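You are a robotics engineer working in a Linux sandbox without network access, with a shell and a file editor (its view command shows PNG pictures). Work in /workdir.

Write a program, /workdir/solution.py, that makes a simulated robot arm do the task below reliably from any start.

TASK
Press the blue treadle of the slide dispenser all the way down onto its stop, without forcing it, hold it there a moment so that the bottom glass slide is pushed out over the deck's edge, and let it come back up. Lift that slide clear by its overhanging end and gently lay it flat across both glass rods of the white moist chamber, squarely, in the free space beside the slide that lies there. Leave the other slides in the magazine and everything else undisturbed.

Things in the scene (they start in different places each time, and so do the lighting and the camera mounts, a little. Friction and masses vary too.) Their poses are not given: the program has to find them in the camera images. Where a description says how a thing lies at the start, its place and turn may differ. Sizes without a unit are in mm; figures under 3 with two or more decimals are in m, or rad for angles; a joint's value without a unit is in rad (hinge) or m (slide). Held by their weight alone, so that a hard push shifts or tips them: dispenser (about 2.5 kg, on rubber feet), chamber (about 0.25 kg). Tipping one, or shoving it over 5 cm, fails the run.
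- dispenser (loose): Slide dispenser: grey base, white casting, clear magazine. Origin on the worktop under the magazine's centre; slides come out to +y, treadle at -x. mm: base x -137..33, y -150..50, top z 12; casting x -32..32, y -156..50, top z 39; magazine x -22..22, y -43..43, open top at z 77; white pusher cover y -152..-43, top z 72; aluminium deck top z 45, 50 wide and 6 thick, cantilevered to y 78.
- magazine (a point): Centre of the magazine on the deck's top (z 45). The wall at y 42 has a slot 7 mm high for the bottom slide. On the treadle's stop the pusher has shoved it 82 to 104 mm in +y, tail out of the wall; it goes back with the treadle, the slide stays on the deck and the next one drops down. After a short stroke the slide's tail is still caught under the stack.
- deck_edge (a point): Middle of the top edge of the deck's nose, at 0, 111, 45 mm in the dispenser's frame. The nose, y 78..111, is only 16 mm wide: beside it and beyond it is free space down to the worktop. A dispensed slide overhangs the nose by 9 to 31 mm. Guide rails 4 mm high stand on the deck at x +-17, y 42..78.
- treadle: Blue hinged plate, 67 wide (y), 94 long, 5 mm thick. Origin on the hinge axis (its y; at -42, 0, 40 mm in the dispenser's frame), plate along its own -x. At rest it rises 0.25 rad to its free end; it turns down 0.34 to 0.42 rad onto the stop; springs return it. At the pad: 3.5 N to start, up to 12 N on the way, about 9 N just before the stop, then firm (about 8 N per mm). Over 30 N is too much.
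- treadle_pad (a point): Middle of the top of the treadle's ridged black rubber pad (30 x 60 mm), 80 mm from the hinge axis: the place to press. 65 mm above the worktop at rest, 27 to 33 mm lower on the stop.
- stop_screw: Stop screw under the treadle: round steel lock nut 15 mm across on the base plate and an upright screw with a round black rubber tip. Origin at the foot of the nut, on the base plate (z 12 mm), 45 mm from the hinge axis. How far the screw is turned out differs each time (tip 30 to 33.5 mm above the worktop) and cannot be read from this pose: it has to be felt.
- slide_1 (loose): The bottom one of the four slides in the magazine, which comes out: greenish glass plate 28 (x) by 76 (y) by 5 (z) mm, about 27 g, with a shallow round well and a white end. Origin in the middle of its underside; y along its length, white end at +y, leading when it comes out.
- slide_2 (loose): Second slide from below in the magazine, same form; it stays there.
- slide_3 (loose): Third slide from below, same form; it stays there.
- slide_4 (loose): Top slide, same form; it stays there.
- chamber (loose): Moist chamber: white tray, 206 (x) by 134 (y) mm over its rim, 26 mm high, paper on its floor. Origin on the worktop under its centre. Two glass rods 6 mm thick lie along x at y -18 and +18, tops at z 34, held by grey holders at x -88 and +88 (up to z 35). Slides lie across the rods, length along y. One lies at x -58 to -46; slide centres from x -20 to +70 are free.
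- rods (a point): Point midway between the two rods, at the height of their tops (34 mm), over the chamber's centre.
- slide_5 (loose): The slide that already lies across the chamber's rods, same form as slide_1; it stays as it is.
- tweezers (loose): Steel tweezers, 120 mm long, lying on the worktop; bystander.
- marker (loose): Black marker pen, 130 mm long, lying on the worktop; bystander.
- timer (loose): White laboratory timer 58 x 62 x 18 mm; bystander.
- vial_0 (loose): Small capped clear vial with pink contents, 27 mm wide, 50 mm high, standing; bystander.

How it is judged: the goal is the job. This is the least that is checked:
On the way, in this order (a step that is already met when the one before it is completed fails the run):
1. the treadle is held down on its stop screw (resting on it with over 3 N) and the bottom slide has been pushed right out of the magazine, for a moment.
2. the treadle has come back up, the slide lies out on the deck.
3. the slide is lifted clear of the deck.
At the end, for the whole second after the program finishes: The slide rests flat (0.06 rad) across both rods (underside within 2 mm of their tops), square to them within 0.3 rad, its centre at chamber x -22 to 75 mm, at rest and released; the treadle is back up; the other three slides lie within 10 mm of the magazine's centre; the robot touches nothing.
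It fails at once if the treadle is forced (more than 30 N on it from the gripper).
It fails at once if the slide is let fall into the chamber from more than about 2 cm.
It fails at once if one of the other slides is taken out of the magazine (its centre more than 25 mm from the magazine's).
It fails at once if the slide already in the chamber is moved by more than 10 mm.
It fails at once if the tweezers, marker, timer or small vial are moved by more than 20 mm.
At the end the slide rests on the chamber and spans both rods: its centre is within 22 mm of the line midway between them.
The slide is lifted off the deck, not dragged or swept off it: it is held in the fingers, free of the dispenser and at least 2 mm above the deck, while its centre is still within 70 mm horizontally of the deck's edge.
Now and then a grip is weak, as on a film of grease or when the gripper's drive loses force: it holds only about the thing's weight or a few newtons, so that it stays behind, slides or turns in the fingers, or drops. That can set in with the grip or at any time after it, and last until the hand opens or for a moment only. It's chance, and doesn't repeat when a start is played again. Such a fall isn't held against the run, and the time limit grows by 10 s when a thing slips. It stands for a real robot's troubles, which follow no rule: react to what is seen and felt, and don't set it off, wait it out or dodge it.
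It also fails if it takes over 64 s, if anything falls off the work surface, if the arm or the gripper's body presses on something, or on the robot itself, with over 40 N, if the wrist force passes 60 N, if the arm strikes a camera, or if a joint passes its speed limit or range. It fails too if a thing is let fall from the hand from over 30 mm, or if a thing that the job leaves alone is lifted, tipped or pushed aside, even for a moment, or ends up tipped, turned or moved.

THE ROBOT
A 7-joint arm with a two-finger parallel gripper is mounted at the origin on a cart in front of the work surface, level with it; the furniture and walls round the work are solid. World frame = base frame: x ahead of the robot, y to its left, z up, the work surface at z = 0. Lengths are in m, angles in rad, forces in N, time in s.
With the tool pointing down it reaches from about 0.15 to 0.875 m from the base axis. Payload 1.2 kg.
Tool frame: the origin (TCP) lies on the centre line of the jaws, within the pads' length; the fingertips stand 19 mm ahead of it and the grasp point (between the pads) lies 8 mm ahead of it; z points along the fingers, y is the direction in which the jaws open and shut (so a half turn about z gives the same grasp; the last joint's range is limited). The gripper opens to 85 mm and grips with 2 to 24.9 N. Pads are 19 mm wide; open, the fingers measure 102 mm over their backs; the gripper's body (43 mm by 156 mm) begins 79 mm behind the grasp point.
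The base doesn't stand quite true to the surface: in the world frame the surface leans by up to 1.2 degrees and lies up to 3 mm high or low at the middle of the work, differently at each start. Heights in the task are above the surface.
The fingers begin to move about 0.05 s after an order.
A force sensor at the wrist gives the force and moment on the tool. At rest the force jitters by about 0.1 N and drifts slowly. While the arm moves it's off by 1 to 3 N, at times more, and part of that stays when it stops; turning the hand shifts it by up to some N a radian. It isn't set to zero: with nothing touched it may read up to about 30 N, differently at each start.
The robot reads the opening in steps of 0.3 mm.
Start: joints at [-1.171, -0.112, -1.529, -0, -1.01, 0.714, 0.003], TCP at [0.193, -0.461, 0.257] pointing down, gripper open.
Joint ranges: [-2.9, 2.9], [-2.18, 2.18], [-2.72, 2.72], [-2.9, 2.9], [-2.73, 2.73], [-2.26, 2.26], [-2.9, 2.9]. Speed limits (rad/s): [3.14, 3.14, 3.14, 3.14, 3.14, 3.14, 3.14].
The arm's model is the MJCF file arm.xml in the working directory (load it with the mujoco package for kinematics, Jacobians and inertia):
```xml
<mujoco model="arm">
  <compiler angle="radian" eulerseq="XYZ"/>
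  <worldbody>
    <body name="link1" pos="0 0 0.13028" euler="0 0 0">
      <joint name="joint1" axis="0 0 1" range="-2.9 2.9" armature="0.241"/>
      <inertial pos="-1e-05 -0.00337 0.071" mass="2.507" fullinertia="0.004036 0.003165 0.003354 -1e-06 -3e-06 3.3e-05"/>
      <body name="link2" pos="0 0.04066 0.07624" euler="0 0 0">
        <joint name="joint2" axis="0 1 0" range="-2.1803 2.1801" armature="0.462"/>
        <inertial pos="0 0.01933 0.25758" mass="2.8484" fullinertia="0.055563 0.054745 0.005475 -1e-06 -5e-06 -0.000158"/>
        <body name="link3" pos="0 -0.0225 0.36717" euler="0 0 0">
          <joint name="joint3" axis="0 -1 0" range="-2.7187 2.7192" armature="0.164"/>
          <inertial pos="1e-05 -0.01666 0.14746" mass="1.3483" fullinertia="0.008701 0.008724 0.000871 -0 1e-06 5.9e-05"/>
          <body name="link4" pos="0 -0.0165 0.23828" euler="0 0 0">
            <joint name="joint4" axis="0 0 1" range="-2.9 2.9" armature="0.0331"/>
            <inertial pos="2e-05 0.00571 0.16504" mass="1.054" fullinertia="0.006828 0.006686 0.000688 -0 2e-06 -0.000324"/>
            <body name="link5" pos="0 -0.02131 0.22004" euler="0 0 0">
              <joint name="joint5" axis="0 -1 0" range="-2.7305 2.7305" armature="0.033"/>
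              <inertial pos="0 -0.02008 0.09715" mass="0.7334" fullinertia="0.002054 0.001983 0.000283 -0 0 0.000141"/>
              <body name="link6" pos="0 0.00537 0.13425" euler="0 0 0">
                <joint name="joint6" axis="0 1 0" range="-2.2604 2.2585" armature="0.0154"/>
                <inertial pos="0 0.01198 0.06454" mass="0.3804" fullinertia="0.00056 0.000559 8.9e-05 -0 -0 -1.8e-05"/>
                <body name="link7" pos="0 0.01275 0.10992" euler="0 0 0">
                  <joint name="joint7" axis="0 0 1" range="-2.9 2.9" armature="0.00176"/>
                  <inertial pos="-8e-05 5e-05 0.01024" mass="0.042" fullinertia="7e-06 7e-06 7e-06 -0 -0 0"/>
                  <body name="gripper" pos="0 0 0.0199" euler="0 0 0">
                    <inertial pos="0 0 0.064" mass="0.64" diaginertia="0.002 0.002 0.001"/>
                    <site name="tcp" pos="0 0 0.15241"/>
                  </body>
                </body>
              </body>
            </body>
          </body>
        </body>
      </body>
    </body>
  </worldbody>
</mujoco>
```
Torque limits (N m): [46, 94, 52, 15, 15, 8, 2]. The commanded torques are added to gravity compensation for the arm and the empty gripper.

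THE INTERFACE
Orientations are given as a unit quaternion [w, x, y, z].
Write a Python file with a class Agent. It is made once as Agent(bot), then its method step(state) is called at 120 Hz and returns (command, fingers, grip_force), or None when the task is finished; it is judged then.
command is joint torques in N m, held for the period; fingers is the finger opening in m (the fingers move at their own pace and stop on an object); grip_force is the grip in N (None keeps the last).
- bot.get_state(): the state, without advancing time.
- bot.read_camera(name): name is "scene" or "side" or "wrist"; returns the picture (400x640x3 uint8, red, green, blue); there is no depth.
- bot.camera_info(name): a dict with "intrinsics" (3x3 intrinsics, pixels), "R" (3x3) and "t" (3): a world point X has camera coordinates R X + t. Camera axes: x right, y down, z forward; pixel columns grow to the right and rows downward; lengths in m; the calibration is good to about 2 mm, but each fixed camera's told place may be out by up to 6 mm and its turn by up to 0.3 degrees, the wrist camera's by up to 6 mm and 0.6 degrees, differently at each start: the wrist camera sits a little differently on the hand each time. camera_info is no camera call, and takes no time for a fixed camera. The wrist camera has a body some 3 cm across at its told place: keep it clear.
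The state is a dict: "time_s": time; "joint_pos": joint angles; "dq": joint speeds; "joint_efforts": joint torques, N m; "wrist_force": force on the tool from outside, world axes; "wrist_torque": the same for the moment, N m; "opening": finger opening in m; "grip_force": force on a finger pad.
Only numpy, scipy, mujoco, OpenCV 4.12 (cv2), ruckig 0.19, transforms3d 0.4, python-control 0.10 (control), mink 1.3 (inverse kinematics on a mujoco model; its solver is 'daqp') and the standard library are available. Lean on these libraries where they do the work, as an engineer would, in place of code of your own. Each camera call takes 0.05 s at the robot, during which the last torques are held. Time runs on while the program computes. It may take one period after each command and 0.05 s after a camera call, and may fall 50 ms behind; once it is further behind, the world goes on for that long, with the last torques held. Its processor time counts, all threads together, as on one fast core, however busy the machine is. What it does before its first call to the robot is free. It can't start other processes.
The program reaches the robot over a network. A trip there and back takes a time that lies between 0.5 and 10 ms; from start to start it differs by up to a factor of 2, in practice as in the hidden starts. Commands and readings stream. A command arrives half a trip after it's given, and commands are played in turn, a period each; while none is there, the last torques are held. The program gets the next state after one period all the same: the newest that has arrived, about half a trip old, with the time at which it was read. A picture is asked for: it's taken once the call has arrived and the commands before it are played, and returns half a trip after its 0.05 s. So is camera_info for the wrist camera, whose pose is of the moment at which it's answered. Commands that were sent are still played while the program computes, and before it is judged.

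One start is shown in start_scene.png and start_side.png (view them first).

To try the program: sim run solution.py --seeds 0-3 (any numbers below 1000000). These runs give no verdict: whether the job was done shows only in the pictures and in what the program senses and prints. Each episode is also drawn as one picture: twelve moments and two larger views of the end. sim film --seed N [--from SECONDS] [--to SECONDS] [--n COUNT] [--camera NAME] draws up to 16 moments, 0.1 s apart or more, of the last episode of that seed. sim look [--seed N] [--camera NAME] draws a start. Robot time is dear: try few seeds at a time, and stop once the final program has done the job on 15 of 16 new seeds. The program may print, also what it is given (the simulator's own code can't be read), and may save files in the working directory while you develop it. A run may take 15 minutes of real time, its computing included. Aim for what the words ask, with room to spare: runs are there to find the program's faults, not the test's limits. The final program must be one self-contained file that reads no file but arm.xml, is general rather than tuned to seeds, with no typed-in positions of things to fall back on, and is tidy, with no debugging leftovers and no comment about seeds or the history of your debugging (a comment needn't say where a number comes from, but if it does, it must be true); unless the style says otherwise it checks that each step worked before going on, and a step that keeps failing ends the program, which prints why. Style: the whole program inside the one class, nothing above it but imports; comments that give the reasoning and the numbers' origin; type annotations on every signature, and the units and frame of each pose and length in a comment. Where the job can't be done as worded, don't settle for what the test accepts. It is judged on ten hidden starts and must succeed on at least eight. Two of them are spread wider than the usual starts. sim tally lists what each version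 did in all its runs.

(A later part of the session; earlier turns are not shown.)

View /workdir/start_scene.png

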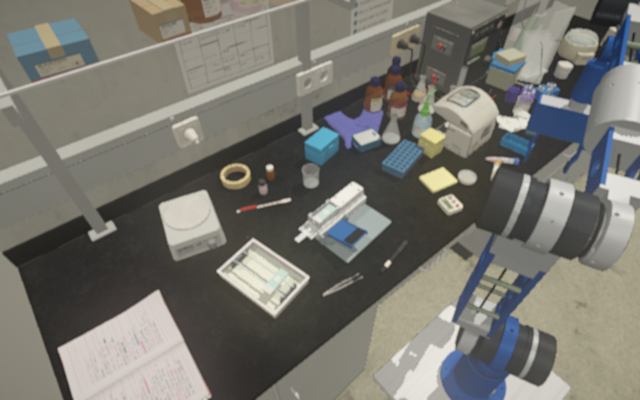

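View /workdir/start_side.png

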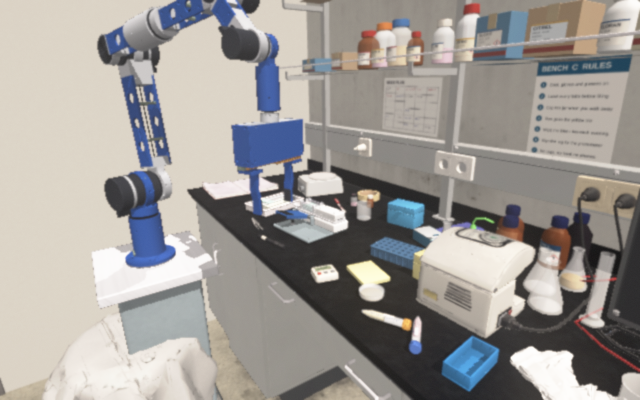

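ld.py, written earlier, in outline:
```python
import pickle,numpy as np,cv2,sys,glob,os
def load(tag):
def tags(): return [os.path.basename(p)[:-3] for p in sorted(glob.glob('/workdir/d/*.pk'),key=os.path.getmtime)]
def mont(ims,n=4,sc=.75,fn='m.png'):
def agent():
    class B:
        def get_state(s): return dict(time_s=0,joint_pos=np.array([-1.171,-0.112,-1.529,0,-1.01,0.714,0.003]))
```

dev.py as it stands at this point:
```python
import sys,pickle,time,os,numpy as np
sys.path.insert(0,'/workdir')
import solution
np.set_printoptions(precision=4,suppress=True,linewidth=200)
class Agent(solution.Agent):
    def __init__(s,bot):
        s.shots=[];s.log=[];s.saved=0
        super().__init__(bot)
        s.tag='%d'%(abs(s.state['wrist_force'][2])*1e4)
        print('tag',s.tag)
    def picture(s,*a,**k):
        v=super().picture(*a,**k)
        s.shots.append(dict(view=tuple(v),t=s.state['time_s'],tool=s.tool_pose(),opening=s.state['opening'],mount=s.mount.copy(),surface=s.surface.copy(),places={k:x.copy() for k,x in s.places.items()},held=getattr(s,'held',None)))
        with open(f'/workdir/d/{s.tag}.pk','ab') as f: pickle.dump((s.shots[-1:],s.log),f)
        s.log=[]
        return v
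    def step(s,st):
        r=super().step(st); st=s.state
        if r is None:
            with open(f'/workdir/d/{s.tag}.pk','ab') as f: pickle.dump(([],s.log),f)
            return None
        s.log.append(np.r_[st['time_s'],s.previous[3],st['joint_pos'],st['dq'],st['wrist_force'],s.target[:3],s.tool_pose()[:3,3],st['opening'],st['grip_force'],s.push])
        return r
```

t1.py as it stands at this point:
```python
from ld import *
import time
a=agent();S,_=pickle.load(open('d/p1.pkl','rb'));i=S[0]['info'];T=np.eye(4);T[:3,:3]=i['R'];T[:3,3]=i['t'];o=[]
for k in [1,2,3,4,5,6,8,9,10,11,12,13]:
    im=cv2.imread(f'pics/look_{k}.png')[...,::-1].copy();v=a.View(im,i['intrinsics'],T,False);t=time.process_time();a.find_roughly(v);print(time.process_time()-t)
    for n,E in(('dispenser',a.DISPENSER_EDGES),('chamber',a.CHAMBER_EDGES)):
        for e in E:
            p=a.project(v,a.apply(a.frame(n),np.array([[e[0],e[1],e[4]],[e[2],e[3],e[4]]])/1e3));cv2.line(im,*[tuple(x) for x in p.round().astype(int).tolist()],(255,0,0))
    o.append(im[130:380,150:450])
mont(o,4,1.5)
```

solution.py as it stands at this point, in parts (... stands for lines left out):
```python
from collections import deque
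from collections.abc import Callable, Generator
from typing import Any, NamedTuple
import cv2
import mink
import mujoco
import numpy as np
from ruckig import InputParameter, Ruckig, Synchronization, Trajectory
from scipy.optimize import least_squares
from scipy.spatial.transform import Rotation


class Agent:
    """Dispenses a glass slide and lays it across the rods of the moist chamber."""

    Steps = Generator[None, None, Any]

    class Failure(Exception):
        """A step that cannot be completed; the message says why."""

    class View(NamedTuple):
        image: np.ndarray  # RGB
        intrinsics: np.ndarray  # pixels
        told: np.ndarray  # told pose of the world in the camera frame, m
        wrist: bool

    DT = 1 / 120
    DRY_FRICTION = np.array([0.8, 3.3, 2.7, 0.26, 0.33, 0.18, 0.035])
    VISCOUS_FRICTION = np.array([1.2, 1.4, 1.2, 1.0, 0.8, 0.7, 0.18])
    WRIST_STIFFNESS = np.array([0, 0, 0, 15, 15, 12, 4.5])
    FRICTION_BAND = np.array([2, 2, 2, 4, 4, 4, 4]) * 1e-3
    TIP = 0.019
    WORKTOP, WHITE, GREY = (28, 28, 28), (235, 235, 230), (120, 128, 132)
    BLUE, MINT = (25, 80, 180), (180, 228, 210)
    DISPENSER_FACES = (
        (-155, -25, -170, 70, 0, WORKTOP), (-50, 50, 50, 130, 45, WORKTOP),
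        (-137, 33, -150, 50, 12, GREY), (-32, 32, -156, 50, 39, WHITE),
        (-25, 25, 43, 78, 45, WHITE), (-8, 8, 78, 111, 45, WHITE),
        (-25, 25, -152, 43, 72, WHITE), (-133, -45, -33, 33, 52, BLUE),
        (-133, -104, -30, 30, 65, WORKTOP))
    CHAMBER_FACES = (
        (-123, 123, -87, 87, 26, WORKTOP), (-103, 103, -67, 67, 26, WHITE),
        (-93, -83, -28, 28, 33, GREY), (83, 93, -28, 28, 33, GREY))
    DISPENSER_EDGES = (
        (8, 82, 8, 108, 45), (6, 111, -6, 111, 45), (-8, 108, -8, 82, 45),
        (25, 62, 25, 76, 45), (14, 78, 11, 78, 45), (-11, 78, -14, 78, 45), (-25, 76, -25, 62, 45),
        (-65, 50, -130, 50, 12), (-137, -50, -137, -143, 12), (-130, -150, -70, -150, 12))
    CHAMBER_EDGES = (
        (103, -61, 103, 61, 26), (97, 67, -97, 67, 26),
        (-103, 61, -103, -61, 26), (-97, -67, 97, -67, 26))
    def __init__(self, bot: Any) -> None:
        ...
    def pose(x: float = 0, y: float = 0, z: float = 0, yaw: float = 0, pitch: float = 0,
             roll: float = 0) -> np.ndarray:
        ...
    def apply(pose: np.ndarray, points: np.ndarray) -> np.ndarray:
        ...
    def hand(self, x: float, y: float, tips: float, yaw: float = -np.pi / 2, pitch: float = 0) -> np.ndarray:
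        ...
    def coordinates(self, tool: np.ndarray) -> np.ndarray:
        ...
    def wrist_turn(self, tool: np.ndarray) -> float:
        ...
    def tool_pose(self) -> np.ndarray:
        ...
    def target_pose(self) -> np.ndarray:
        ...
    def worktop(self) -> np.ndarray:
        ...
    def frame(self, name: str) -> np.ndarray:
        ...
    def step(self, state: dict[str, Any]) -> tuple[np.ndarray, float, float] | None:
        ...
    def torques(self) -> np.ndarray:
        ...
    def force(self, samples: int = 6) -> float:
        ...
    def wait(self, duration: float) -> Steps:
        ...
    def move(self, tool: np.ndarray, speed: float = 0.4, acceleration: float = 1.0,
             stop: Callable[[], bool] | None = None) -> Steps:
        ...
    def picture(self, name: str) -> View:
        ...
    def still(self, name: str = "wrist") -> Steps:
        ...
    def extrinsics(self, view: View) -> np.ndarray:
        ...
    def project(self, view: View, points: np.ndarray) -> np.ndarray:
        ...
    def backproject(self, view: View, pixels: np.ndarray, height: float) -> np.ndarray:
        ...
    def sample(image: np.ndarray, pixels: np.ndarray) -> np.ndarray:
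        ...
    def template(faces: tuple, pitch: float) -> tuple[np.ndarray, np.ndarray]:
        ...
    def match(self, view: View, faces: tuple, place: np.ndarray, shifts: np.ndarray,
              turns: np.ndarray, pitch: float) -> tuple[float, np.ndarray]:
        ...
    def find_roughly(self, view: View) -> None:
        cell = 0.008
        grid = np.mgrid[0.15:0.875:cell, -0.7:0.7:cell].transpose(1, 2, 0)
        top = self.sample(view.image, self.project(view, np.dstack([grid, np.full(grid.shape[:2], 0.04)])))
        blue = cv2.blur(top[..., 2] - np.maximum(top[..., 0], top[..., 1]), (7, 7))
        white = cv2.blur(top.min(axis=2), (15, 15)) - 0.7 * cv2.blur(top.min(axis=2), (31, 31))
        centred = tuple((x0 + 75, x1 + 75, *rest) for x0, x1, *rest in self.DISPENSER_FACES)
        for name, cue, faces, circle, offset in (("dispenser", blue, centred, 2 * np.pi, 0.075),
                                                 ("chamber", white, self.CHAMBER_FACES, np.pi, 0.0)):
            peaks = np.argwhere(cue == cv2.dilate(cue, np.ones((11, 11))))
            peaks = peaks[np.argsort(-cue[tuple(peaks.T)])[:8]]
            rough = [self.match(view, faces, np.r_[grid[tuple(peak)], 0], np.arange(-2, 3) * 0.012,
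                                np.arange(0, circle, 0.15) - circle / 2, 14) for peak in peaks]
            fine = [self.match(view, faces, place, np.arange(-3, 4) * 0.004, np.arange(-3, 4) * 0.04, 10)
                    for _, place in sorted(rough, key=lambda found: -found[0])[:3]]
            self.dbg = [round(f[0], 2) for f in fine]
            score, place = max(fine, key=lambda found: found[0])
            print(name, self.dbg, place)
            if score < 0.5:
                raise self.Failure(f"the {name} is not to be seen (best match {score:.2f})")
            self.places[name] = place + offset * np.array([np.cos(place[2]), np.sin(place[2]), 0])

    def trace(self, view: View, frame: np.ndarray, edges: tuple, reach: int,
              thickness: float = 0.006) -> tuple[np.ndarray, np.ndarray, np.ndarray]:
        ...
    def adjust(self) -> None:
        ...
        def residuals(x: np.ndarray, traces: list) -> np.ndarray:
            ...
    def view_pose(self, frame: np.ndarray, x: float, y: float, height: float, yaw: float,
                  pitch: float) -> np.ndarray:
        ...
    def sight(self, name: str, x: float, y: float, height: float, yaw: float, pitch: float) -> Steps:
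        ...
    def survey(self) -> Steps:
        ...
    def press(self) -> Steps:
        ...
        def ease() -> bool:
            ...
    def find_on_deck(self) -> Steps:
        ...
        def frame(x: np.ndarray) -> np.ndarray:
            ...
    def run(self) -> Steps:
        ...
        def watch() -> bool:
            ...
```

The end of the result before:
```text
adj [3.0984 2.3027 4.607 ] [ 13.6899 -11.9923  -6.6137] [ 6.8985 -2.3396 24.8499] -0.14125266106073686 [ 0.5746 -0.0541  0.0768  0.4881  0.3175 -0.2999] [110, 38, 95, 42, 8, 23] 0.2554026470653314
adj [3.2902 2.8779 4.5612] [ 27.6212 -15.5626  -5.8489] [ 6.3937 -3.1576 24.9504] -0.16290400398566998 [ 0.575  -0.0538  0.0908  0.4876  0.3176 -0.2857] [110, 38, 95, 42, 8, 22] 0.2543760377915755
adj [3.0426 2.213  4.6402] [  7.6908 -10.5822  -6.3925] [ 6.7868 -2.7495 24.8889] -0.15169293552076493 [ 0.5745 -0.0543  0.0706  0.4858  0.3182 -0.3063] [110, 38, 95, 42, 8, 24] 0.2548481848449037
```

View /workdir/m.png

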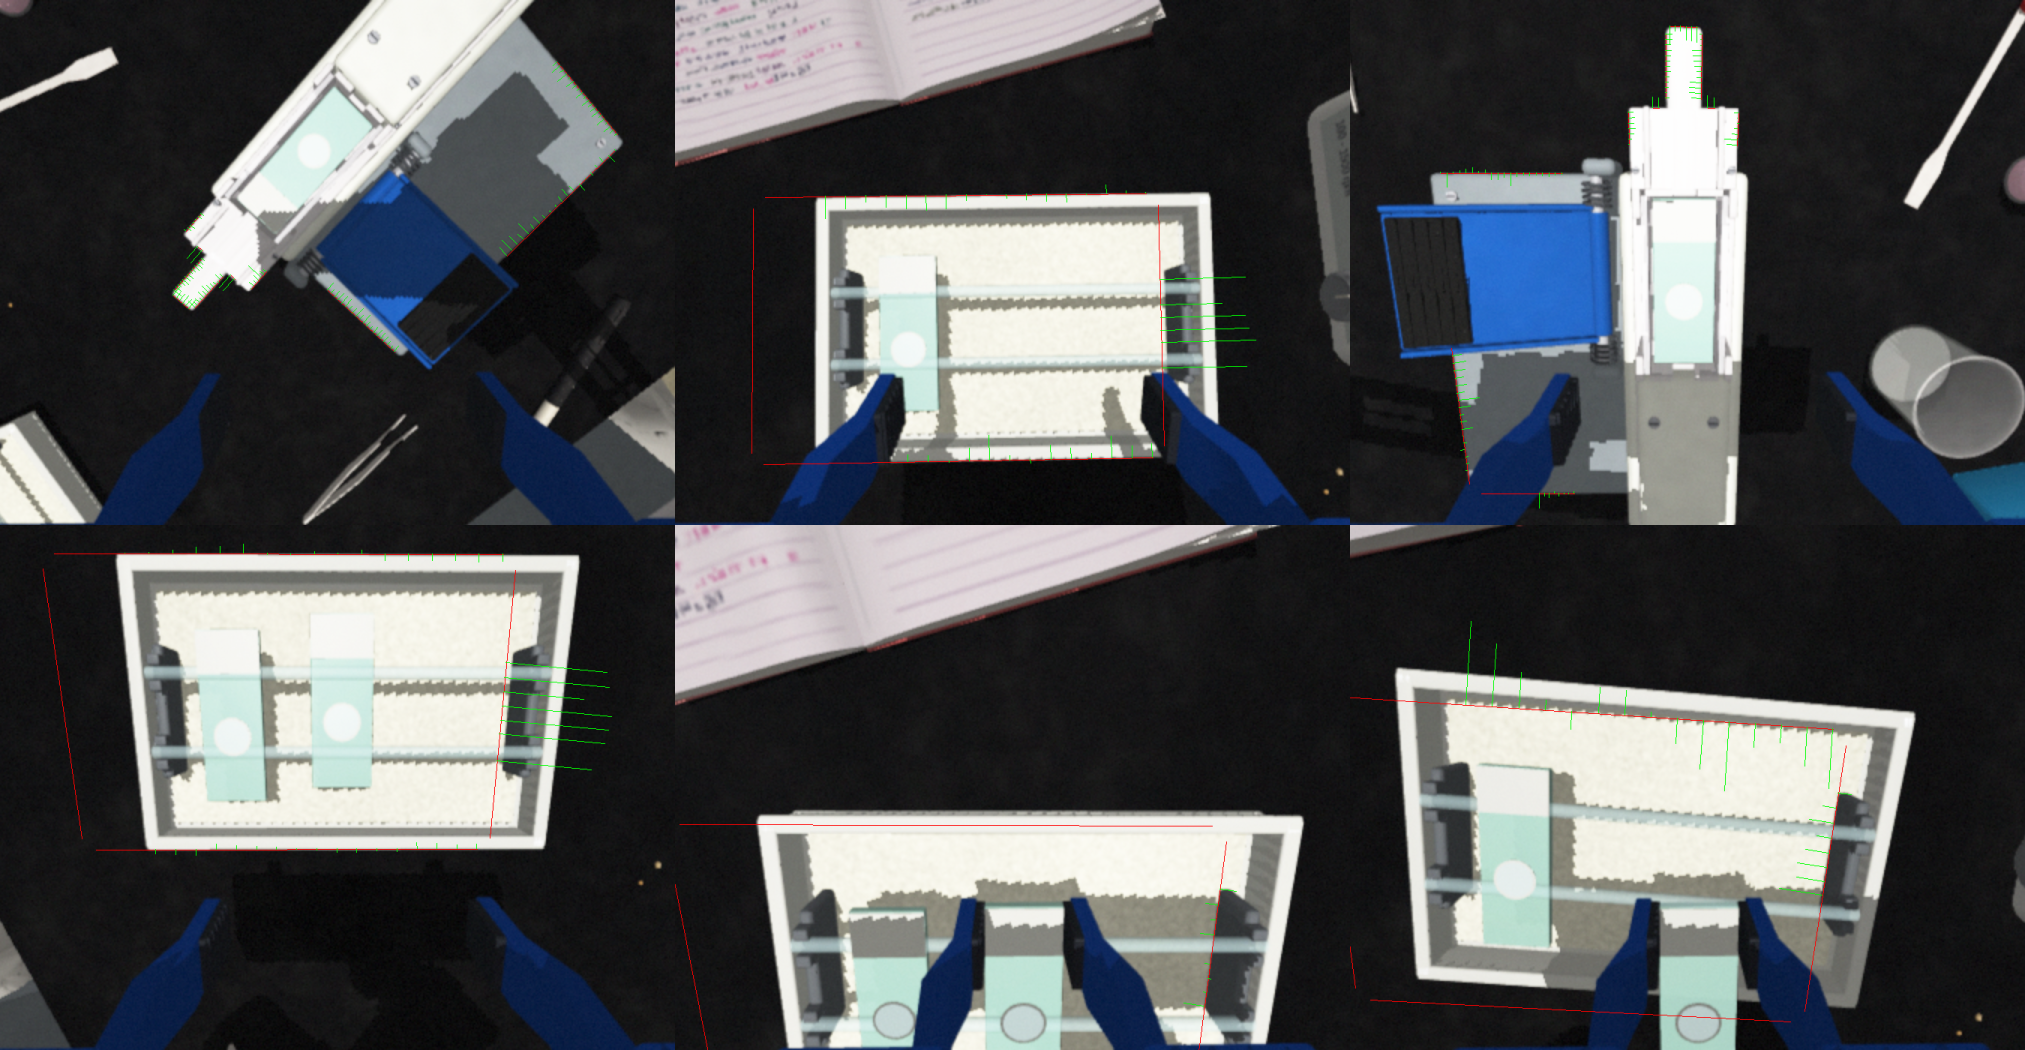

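```bash
cd /workdir; cat > t3.py <<'E'
from ld import *
a=agent();S,L=load('244035');f=S[-1];a.mount=f['mount'];a.surface=f['surface'];a.places=f['places']
v=a.View(*S[6]['view']);T=a.frame('dispenser')@a.pose(.0002,.1001,.045)
g=np.mgrid[-45:45.01:.1,-25:25.01:.1].transpose(1,2,0)/1e3;P=np.dstack([g[...,1],g[...,0],np.full(g.shape[:2],.005)])
im=a.sample(v.image,a.project(v,a.apply(T,P)))
for k in range(50,860,15):print((k-450)/10,im[k,250],end=';')
def mint(im):
    r,g,b=im.astype(np.float32).transpose(2,0,1)
    return np.clip((g-.7*r-.3*b)/(g+20)/.2,0,1)*(abs(b-g)<.2*g)*(r>.6*g)
o=[]
for i in (4,6,9,10,13,15,16,17):
    I=S[i]['view'][0];o+=[I[100:,170:490] if i not in(6,17) else I[20:320,170:490]];o+=[np.dstack([mint(o[-1])*255]*3).astype(np.uint8)]
mont(o,4,1.5)
E
python t3.py
```

View /workdir/m.png

```text
-40.0 [254. 253. 253.];-38.5 [253. 252. 252.];-37.0 [234. 249. 245.];-35.5 [228. 247. 241.];-34.0 [229. 248. 242.];-32.5 [229. 248. 242.];-31.0 [229. 249. 242.];-29.5 [230. 249. 242.];-28.0 [231. 249. 243.];-26.5 [229. 248. 244.];-25.0 [231. 249. 244.];-23.5 [232. 249. 245.];-22.0 [232. 250. 245.];-20.5 [232. 249. 244.];-19.0 [234. 250. 245.];-17.5 [233. 249. 244.];-16.0 [252. 252. 251.];-14.5 [252. 254. 253.];-13.0 [252. 254. 253.];-11.5 [252. 254. 253.];-10.0 [252. 254. 253.];-8.5 [252. 254. 254.];-7.0 [252. 254. 254.];-5.5 [253. 254. 254.];-4.0 [253. 254. 254.];-2.5 [252. 254. 254.];-1.0 [253. 254. 254.];0.5 [249. 253. 250.];2.0 [238. 251. 248.];3.5 [239. 252. 249.];5.0 [238. 251. 248.];6.5 [238. 252. 248.];8.0 [240. 252. 248.];9.5 [241. 252. 249.];11.0 [239. 252. 248.];12.5 [239. 251. 247.];14.0 [238. 252. 248.];15.5 [238. 251. 248.];17.0 [238. 251. 248.];18.5 [239. 251. 248.];20.0 [253. 254. 253.];21.5 [254. 254. 254.];23.0 [254. 254. 253.];24.5 [254. 254. 254.];26.0 [254. 254. 254.];27.5 [254. 254. 254.];29.0 [254. 254. 254.];30.5 [254. 254. 254.];32.0 [254. 254. 254.];33.5 [254. 254. 254.];35.0 [254. 254. 254.];36.5 [254. 254. 254.];38.0 [ 95. 118.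 113.];39.5 [23. 22. 24.];
```

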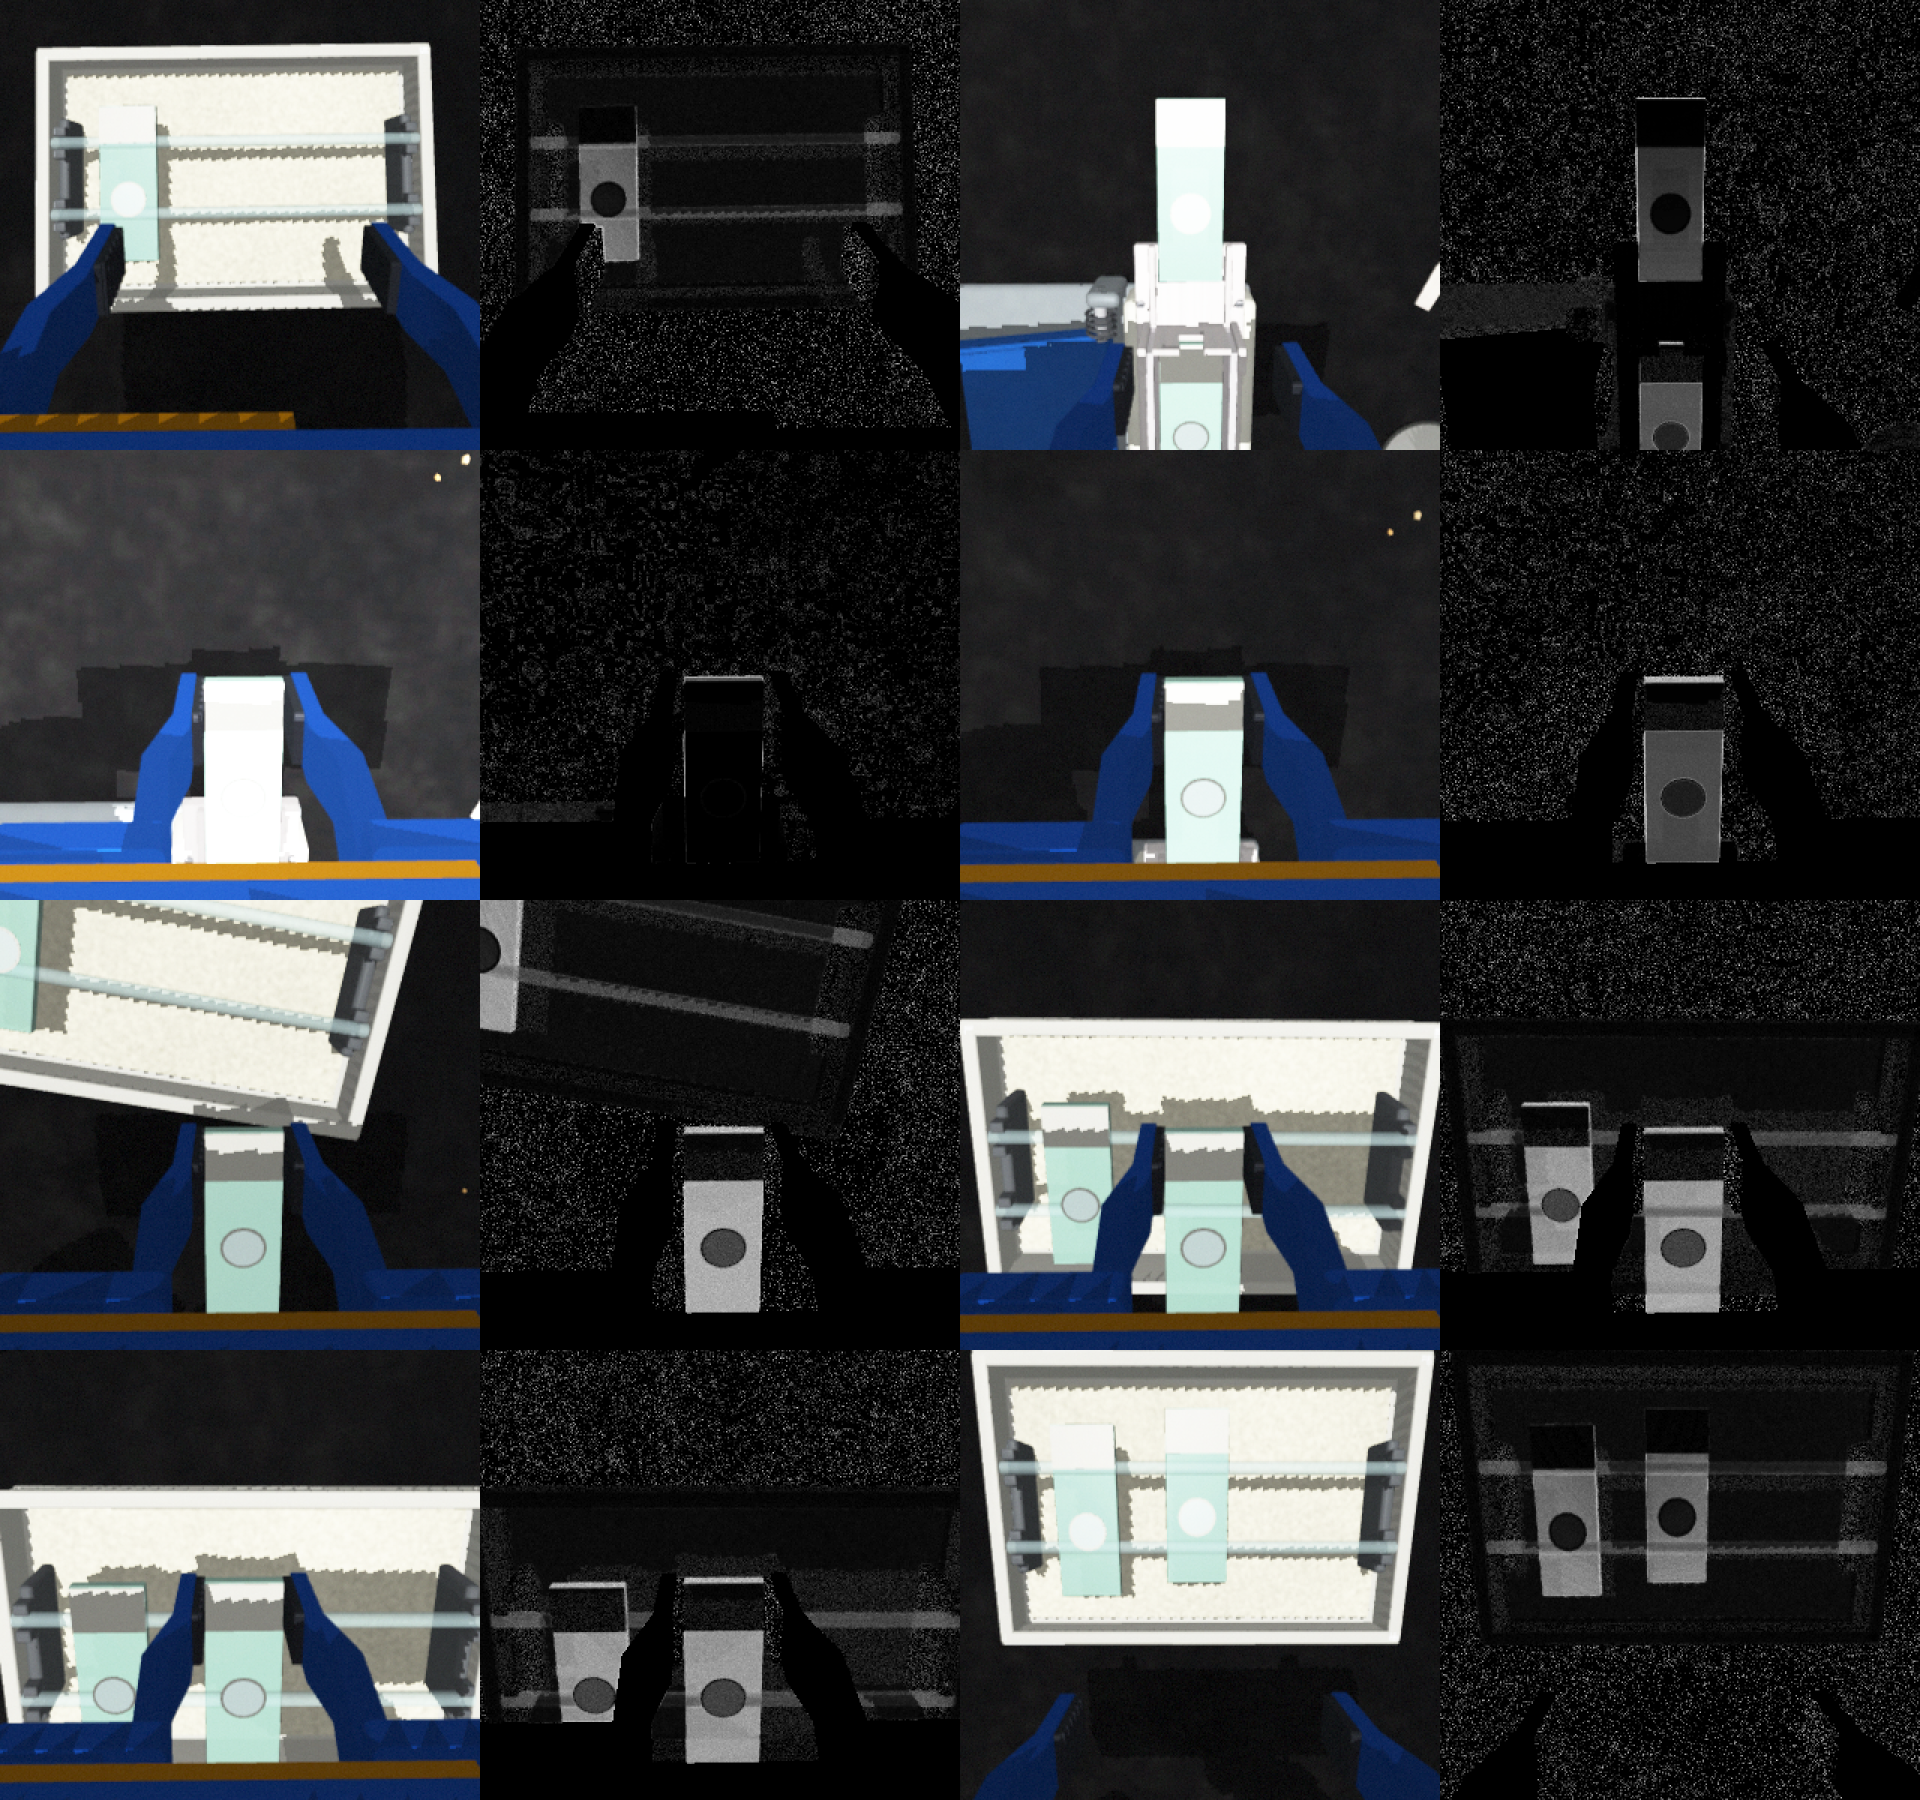

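```bash
cd /workdir; cat > solution.py <<'E'
from collections import deque
from collections.abc import Callable, Generator
from typing import Any, NamedTuple

import cv2
import mink
import mujoco
import numpy as np
from ruckig import InputParameter, Ruckig, Synchronization, Trajectory
from scipy.optimize import least_squares
from scipy.spatial.transform import Rotation


class Agent:
    """Dispenses a glass slide and lays it across the rods of the moist chamber.

    The scene camera finds dispenser and chamber roughly. Four wrist views then fix their poses,
    the worktop's lean and the wrist camera's mount in one fit. The treadle is pressed by feel,
    the slide is taken by its overhanging end, watched on the way and lowered until it touches.
    A slide that slips is put down or looked for, and picked up again.

    Units are m, rad, N and s unless marked mm or pixels. A pose is a 4x4 matrix, in the world
    frame unless said otherwise. Dispenser, chamber, slide and tool frames are the task's; the
    worktop frame is the world frame raised and leaned so that z = 0 is the real surface.
    """

    # The job is written as generators: each yield lets one control period pass.
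    Steps = Generator[None, None, Any]

    class Failure(Exception):
        """A step that cannot be completed; the message says why."""

    class View(NamedTuple):
        """A picture and the camera's told calibration."""
        image: np.ndarray  # red, green, blue
        intrinsics: np.ndarray  # 3x3, pixels
        told: np.ndarray  # pose of the world in the camera frame, m
        wrist: bool

    DT = 1 / 120  # control period, s
    TIP = 0.019  # fingertips ahead of the TCP, m along tool z
    ATTEMPTS = 4  # picks of the slide; more would not fit into the time limit

    # Joint friction, read off torque-against-speed plots of this arm: N m and N m s/rad.
    DRY_FRICTION = np.array([0.8, 3.3, 2.7, 0.26, 0.33, 0.18, 0.035])
    VISCOUS_FRICTION = np.array([1.2, 1.4, 1.2, 1.0, 0.8, 0.7, 0.18])
    # Error at which friction is all but cancelled (rad), and extra stiffness for the wrist, whose
    # small inertia would otherwise leave it too soft (N m/rad).
    FRICTION_BAND = np.array([2, 2, 2, 4, 4, 4, 4]) * 1e-3
    WRIST_STIFFNESS = np.array([0, 0, 0, 15, 15, 12, 3.0])

    GRIP = 20.0  # N: firm, as the slide's weight acts 31 mm from the pads
    LIGHT_GRIP = 6.0  # N: lets a turned slide be levelled by what it is laid on
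    AJAR = 0.042  # finger opening round the 28 mm slide, m
    DECK = 0.045  # top of the deck, m along dispenser z
    RODS = 0.034  # top of the rods, m along chamber z

    # Shapes, in mm in each thing's own frame, from the task's description.
    # Faces are x0, x1, y0, y1, z and a typical colour; later faces cover earlier ones.
    DARK, WHITE, GREY, BLUE = (28, 28, 28), (235, 235, 230), (120, 128, 132), (25, 80, 180)
    FACES = {
        "dispenser": ((-155, -25, -170, 70, 0, DARK), (-50, 50, 50, 130, 45, DARK),
                      (-137, 33, -150, 50, 12, GREY), (-32, 32, -156, 50, 39, WHITE),
                      (-25, 25, 43, 78, 45, WHITE), (-8, 8, 78, 111, 45, WHITE),
                      (-25, 25, -152, 43, 72, WHITE), (-133, -45, -33, 33, 52, BLUE),
                      (-133, -104, -30, 30, 65, DARK)),
        "chamber": ((-123, 123, -87, 87, 26, DARK), (-103, 103, -67, 67, 26, WHITE),
                    (-93, -83, -28, 28, 33, GREY), (83, 93, -28, 28, 33, GREY))}
    HOLDER_FACES = ((-93, 93, -45, 45, 26, WHITE), (-93, -83, -28, 28, 33, DARK), (83, 93, -28, 28, 33, DARK))
    # Top edges that stand against the dark worktop: x0, y0, x1, y1, z, the thing on their left.
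    EDGES = {
        "dispenser": ((8, 82, 8, 108, 45), (6, 111, -6, 111, 45), (-8, 108, -8, 82, 45),
                      (25, 62, 25, 76, 45), (14, 78, 11, 78, 45), (-11, 78, -14, 78, 45),
                      (-25, 76, -25, 62, 45), (-65, 50, -130, 50, 12),
                      (-137, -50, -137, -143, 12), (-130, -150, -70, -150, 12)),
        "chamber": ((103, -61, 103, 61, 26), (97, 67, -97, 67, 26),
                    (-103, 61, -103, -61, 26), (-97, -67, 97, -67, 26))}
    # What a hand coming from above must miss: x0, x1, y0, y1, top. The chamber's last block
    # covers every place where the other slide can lie.
    BLOCKS = {
        "dispenser": ((-137, 33, -150, 50, 12), (-32, 32, -156, 50, 39), (-25, 25, 43, 78, 49),
                      (-8, 8, 78, 111, 45), (-26, 26, -152, 46, 77), (-135, -32, -34, 34, 68)),
        "chamber": ((-103, 103, 60, 67, 26), (-103, 103, -67, -60, 26), (96, 103, -67, 67, 26),
                    (-103, -96, -67, 67, 26), (-96, 96, 15, 21, 34), (-96, 96, -21, -15, 34),
                    (83, 93, -28, 28, 35), (-93, -83, -28, 28, 35), (-73, -31, -41, 41, 39))}

    def __init__(self, bot: Any) -> None:
        cv2.setNumThreads(1)
        self.model = mujoco.MjModel.from_xml_path("arm.xml")
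        self.model.opt.gravity[:] = 0  # the robot compensates gravity itself
        self.data = mujoco.MjData(self.model)
        self.ik = mink.Configuration(self.model)
        self.tool_task = mink.FrameTask("tcp", "site", position_cost=1.0, orientation_cost=0.3)
        self.posture_task = mink.PostureTask(self.model, cost=1e-3)
        self.random = np.random.default_rng(0)
        self.outline = self.slide_outline()

        self.bot = bot
        self.state = bot.get_state()
        self.home = np.array(self.state["joint_pos"])  # rad
        self.ik.update(self.home)
        self.target = self.coordinates(self.tool_pose())  # wanted TCP, see coordinates()
        # Last period's time, joint reference, reference speed and joint error: s, rad, rad/s, rad.
        self.previous = (self.state["time_s"], self.home, np.zeros(7), np.zeros(7))
        self.integral = np.zeros(7)  # N m
        self.push = 0.0  # force fed forward along world -z, N
        self.parked = True  # no torque: friction alone keeps the arm still
        self.fingers, self.grip = 0.085, self.GRIP  # m, N
        self.forces: deque[float] = deque(maxlen=30)  # latest wrist forces along world z, N

        self.camera_in_tool = np.eye(4)  # told pose of the wrist camera in the tool frame, m
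        self.mount = np.zeros(6)  # correction to it, as pose() arguments in the camera frame
        self.surface = np.zeros(3)  # worktop's height (m), pitch and roll (rad) in the world
        self.places: dict[str, np.ndarray] = {}  # x, y (m) and yaw (rad) in the worktop frame
        self.sightings: list[tuple[str, Agent.View]] = []
        self.other_slide: np.ndarray | None = None  # world pose of the slide in the chamber, m
        self.held = np.eye(4)  # pose of the gripped slide in the tool frame, m
        self.job = self.run()

    # ---------------------------------------------------------------- geometry

    @staticmethod
    def pose(x: float = 0, y: float = 0, z: float = 0,
             yaw: float = 0, pitch: float = 0, roll: float = 0) -> np.ndarray:
        """Pose from a shift (m) and turns about z, then y, then x (rad)."""
        result = np.eye(4)
        result[:3, :3] = Rotation.from_euler("ZYX", [yaw, pitch, roll]).as_matrix()
        result[:3, 3] = x, y, z
        return result

    @staticmethod
    def apply(pose: np.ndarray, points: np.ndarray) -> np.ndarray:
        """Takes points (m) from the pose's own frame to the frame it is given in."""
        return points @ pose[:3, :3].T + pose[:3, 3]

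    @staticmethod
    def box(x0: float, x1: float, y0: float, y1: float, z0: float, z1: float) -> np.ndarray:
        """The corners (m) of a box given in mm, in the same frame."""
        return np.array([(x, y, z) for x in (x0, x1) for y in (y0, y1) for z in (z0, z1)]) / 1000

    def hand(self, x: float, y: float, z: float, yaw: float = -np.pi / 2, pitch: float = 0) -> np.ndarray:
        """Tool pose, pointing down, in the frame in which x, y, z (m) place the fingertips.

        At the default yaw the jaws lie along x and the camera is on the +y side.
        """
        return self.pose(x, y, z, yaw, pitch, np.pi) @ self.pose(z=-self.TIP)

    @staticmethod
    def coordinates(tool: np.ndarray) -> np.ndarray:
        """World x, y, z (m) of a tool pose and its yaw, pitch and roll (rad) from pointing down.

        Joint 7 is at zero when the yaw is the azimuth plus pi. The yaw is unwrapped round that,
        so a move never takes the joint across the gap in its range.
        """
        yaw, pitch, roll = Rotation.from_matrix(tool[:3, :3] * [1, -1, -1]).as_euler("ZYX")
        azimuth = np.arctan2(tool[1, 3], tool[0, 3])
        return np.r_[tool[:3, 3], azimuth + (yaw - azimuth) % (2 * np.pi), pitch, roll]

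    def reachable(self, tool: np.ndarray) -> np.ndarray:
        """The world tool pose, or its half turn if joint 7 would come near its 2.9 rad limit."""
        turn = self.coordinates(tool)[3] - np.arctan2(tool[1, 3], tool[0, 3]) - np.pi
        return tool if abs(turn) < 2.6 else tool @ self.pose(yaw=np.pi)

    def tool_pose(self) -> np.ndarray:
        """Measured world pose of the TCP, m."""
        self.data.qpos[:] = self.state["joint_pos"]
        mujoco.mj_kinematics(self.model, self.data)
        result = np.eye(4)
        result[:3, :3], result[:3, 3] = self.data.site_xmat[0].reshape(3, 3), self.data.site_xpos[0]
        return result

    def target_pose(self) -> np.ndarray:
        """Wanted world pose of the TCP, m."""
        return self.pose(*self.target[:5], self.target[5] + np.pi)

    def worktop(self) -> np.ndarray:
        """World pose of the worktop frame, m."""
        return self.pose(z=self.surface[0], pitch=self.surface[1], roll=self.surface[2])

    def frame(self, name: str) -> np.ndarray:
        """World pose of the dispenser or the chamber, m."""
        x, y, yaw = self.places[name]
        return self.worktop() @ self.pose(x, y, yaw=yaw)

    def height(self, pose: np.ndarray) -> float:
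        """Height (m) of a world pose's origin above the worktop."""
        return float((np.linalg.inv(self.worktop()) @ pose)[2, 3])

    def clearance(self, points: np.ndarray) -> float:
        """Least distance (m, negative inside) from world points to dispenser and chamber."""
        gaps = []
        for name, blocks in self.BLOCKS.items():
            x, y, z = self.apply(np.linalg.inv(self.frame(name)), points).T * 1000
            gaps += [np.max([x0 - x, x - x1, y0 - y, y - y1, z - top], axis=0).min()
                     for x0, x1, y0, y1, top in blocks]
        return min(gaps) / 1000

    def hand_points(self) -> np.ndarray:
        """Points (m, tool frame) on the undersides of the ajar fingers, the body and the camera."""
        inner = self.AJAR * 500
        # Each tier is x from, x to, |y| from, |y| to and height above the fingertips, in mm. The
        # fingers' flare is a generous estimate from the wrist picture.
        tiers = ((-9.5, 9.5, 14, inner + 9, 0), (-11, 11, inner, inner + 20, 22), (-15, 15, inner, 60, 55),
                 (-22, 22, 0, 78, 88), (-90, -50, 0, 22, 130))
        return np.array([(x, side * y, self.TIP * 1000 - up) for x0, x1, y0, y1, up in tiers
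                         for x in np.linspace(x0, x1, 5) for y in np.linspace(y0, y1, 5)
                         for side in (-1, 1)]) / 1000

    # ---------------------------------------------------------------- control

    def step(self, state: dict[str, Any]) -> tuple[np.ndarray, float, float] | None:
        """Advances the job by one period: joint torques (N m), opening (m) and grip (N)."""
        self.state = state
        self.forces.append(state["wrist_force"][2])
        try:
            next(self.job)
        except StopIteration:
            return None
        return self.torques(), self.fingers, self.grip

    def reference(self, dt: float, moving: float) -> np.ndarray:
        """Joint angles (rad) for the target, dt (s) after the last; `moving` is a speed, rad/s."""
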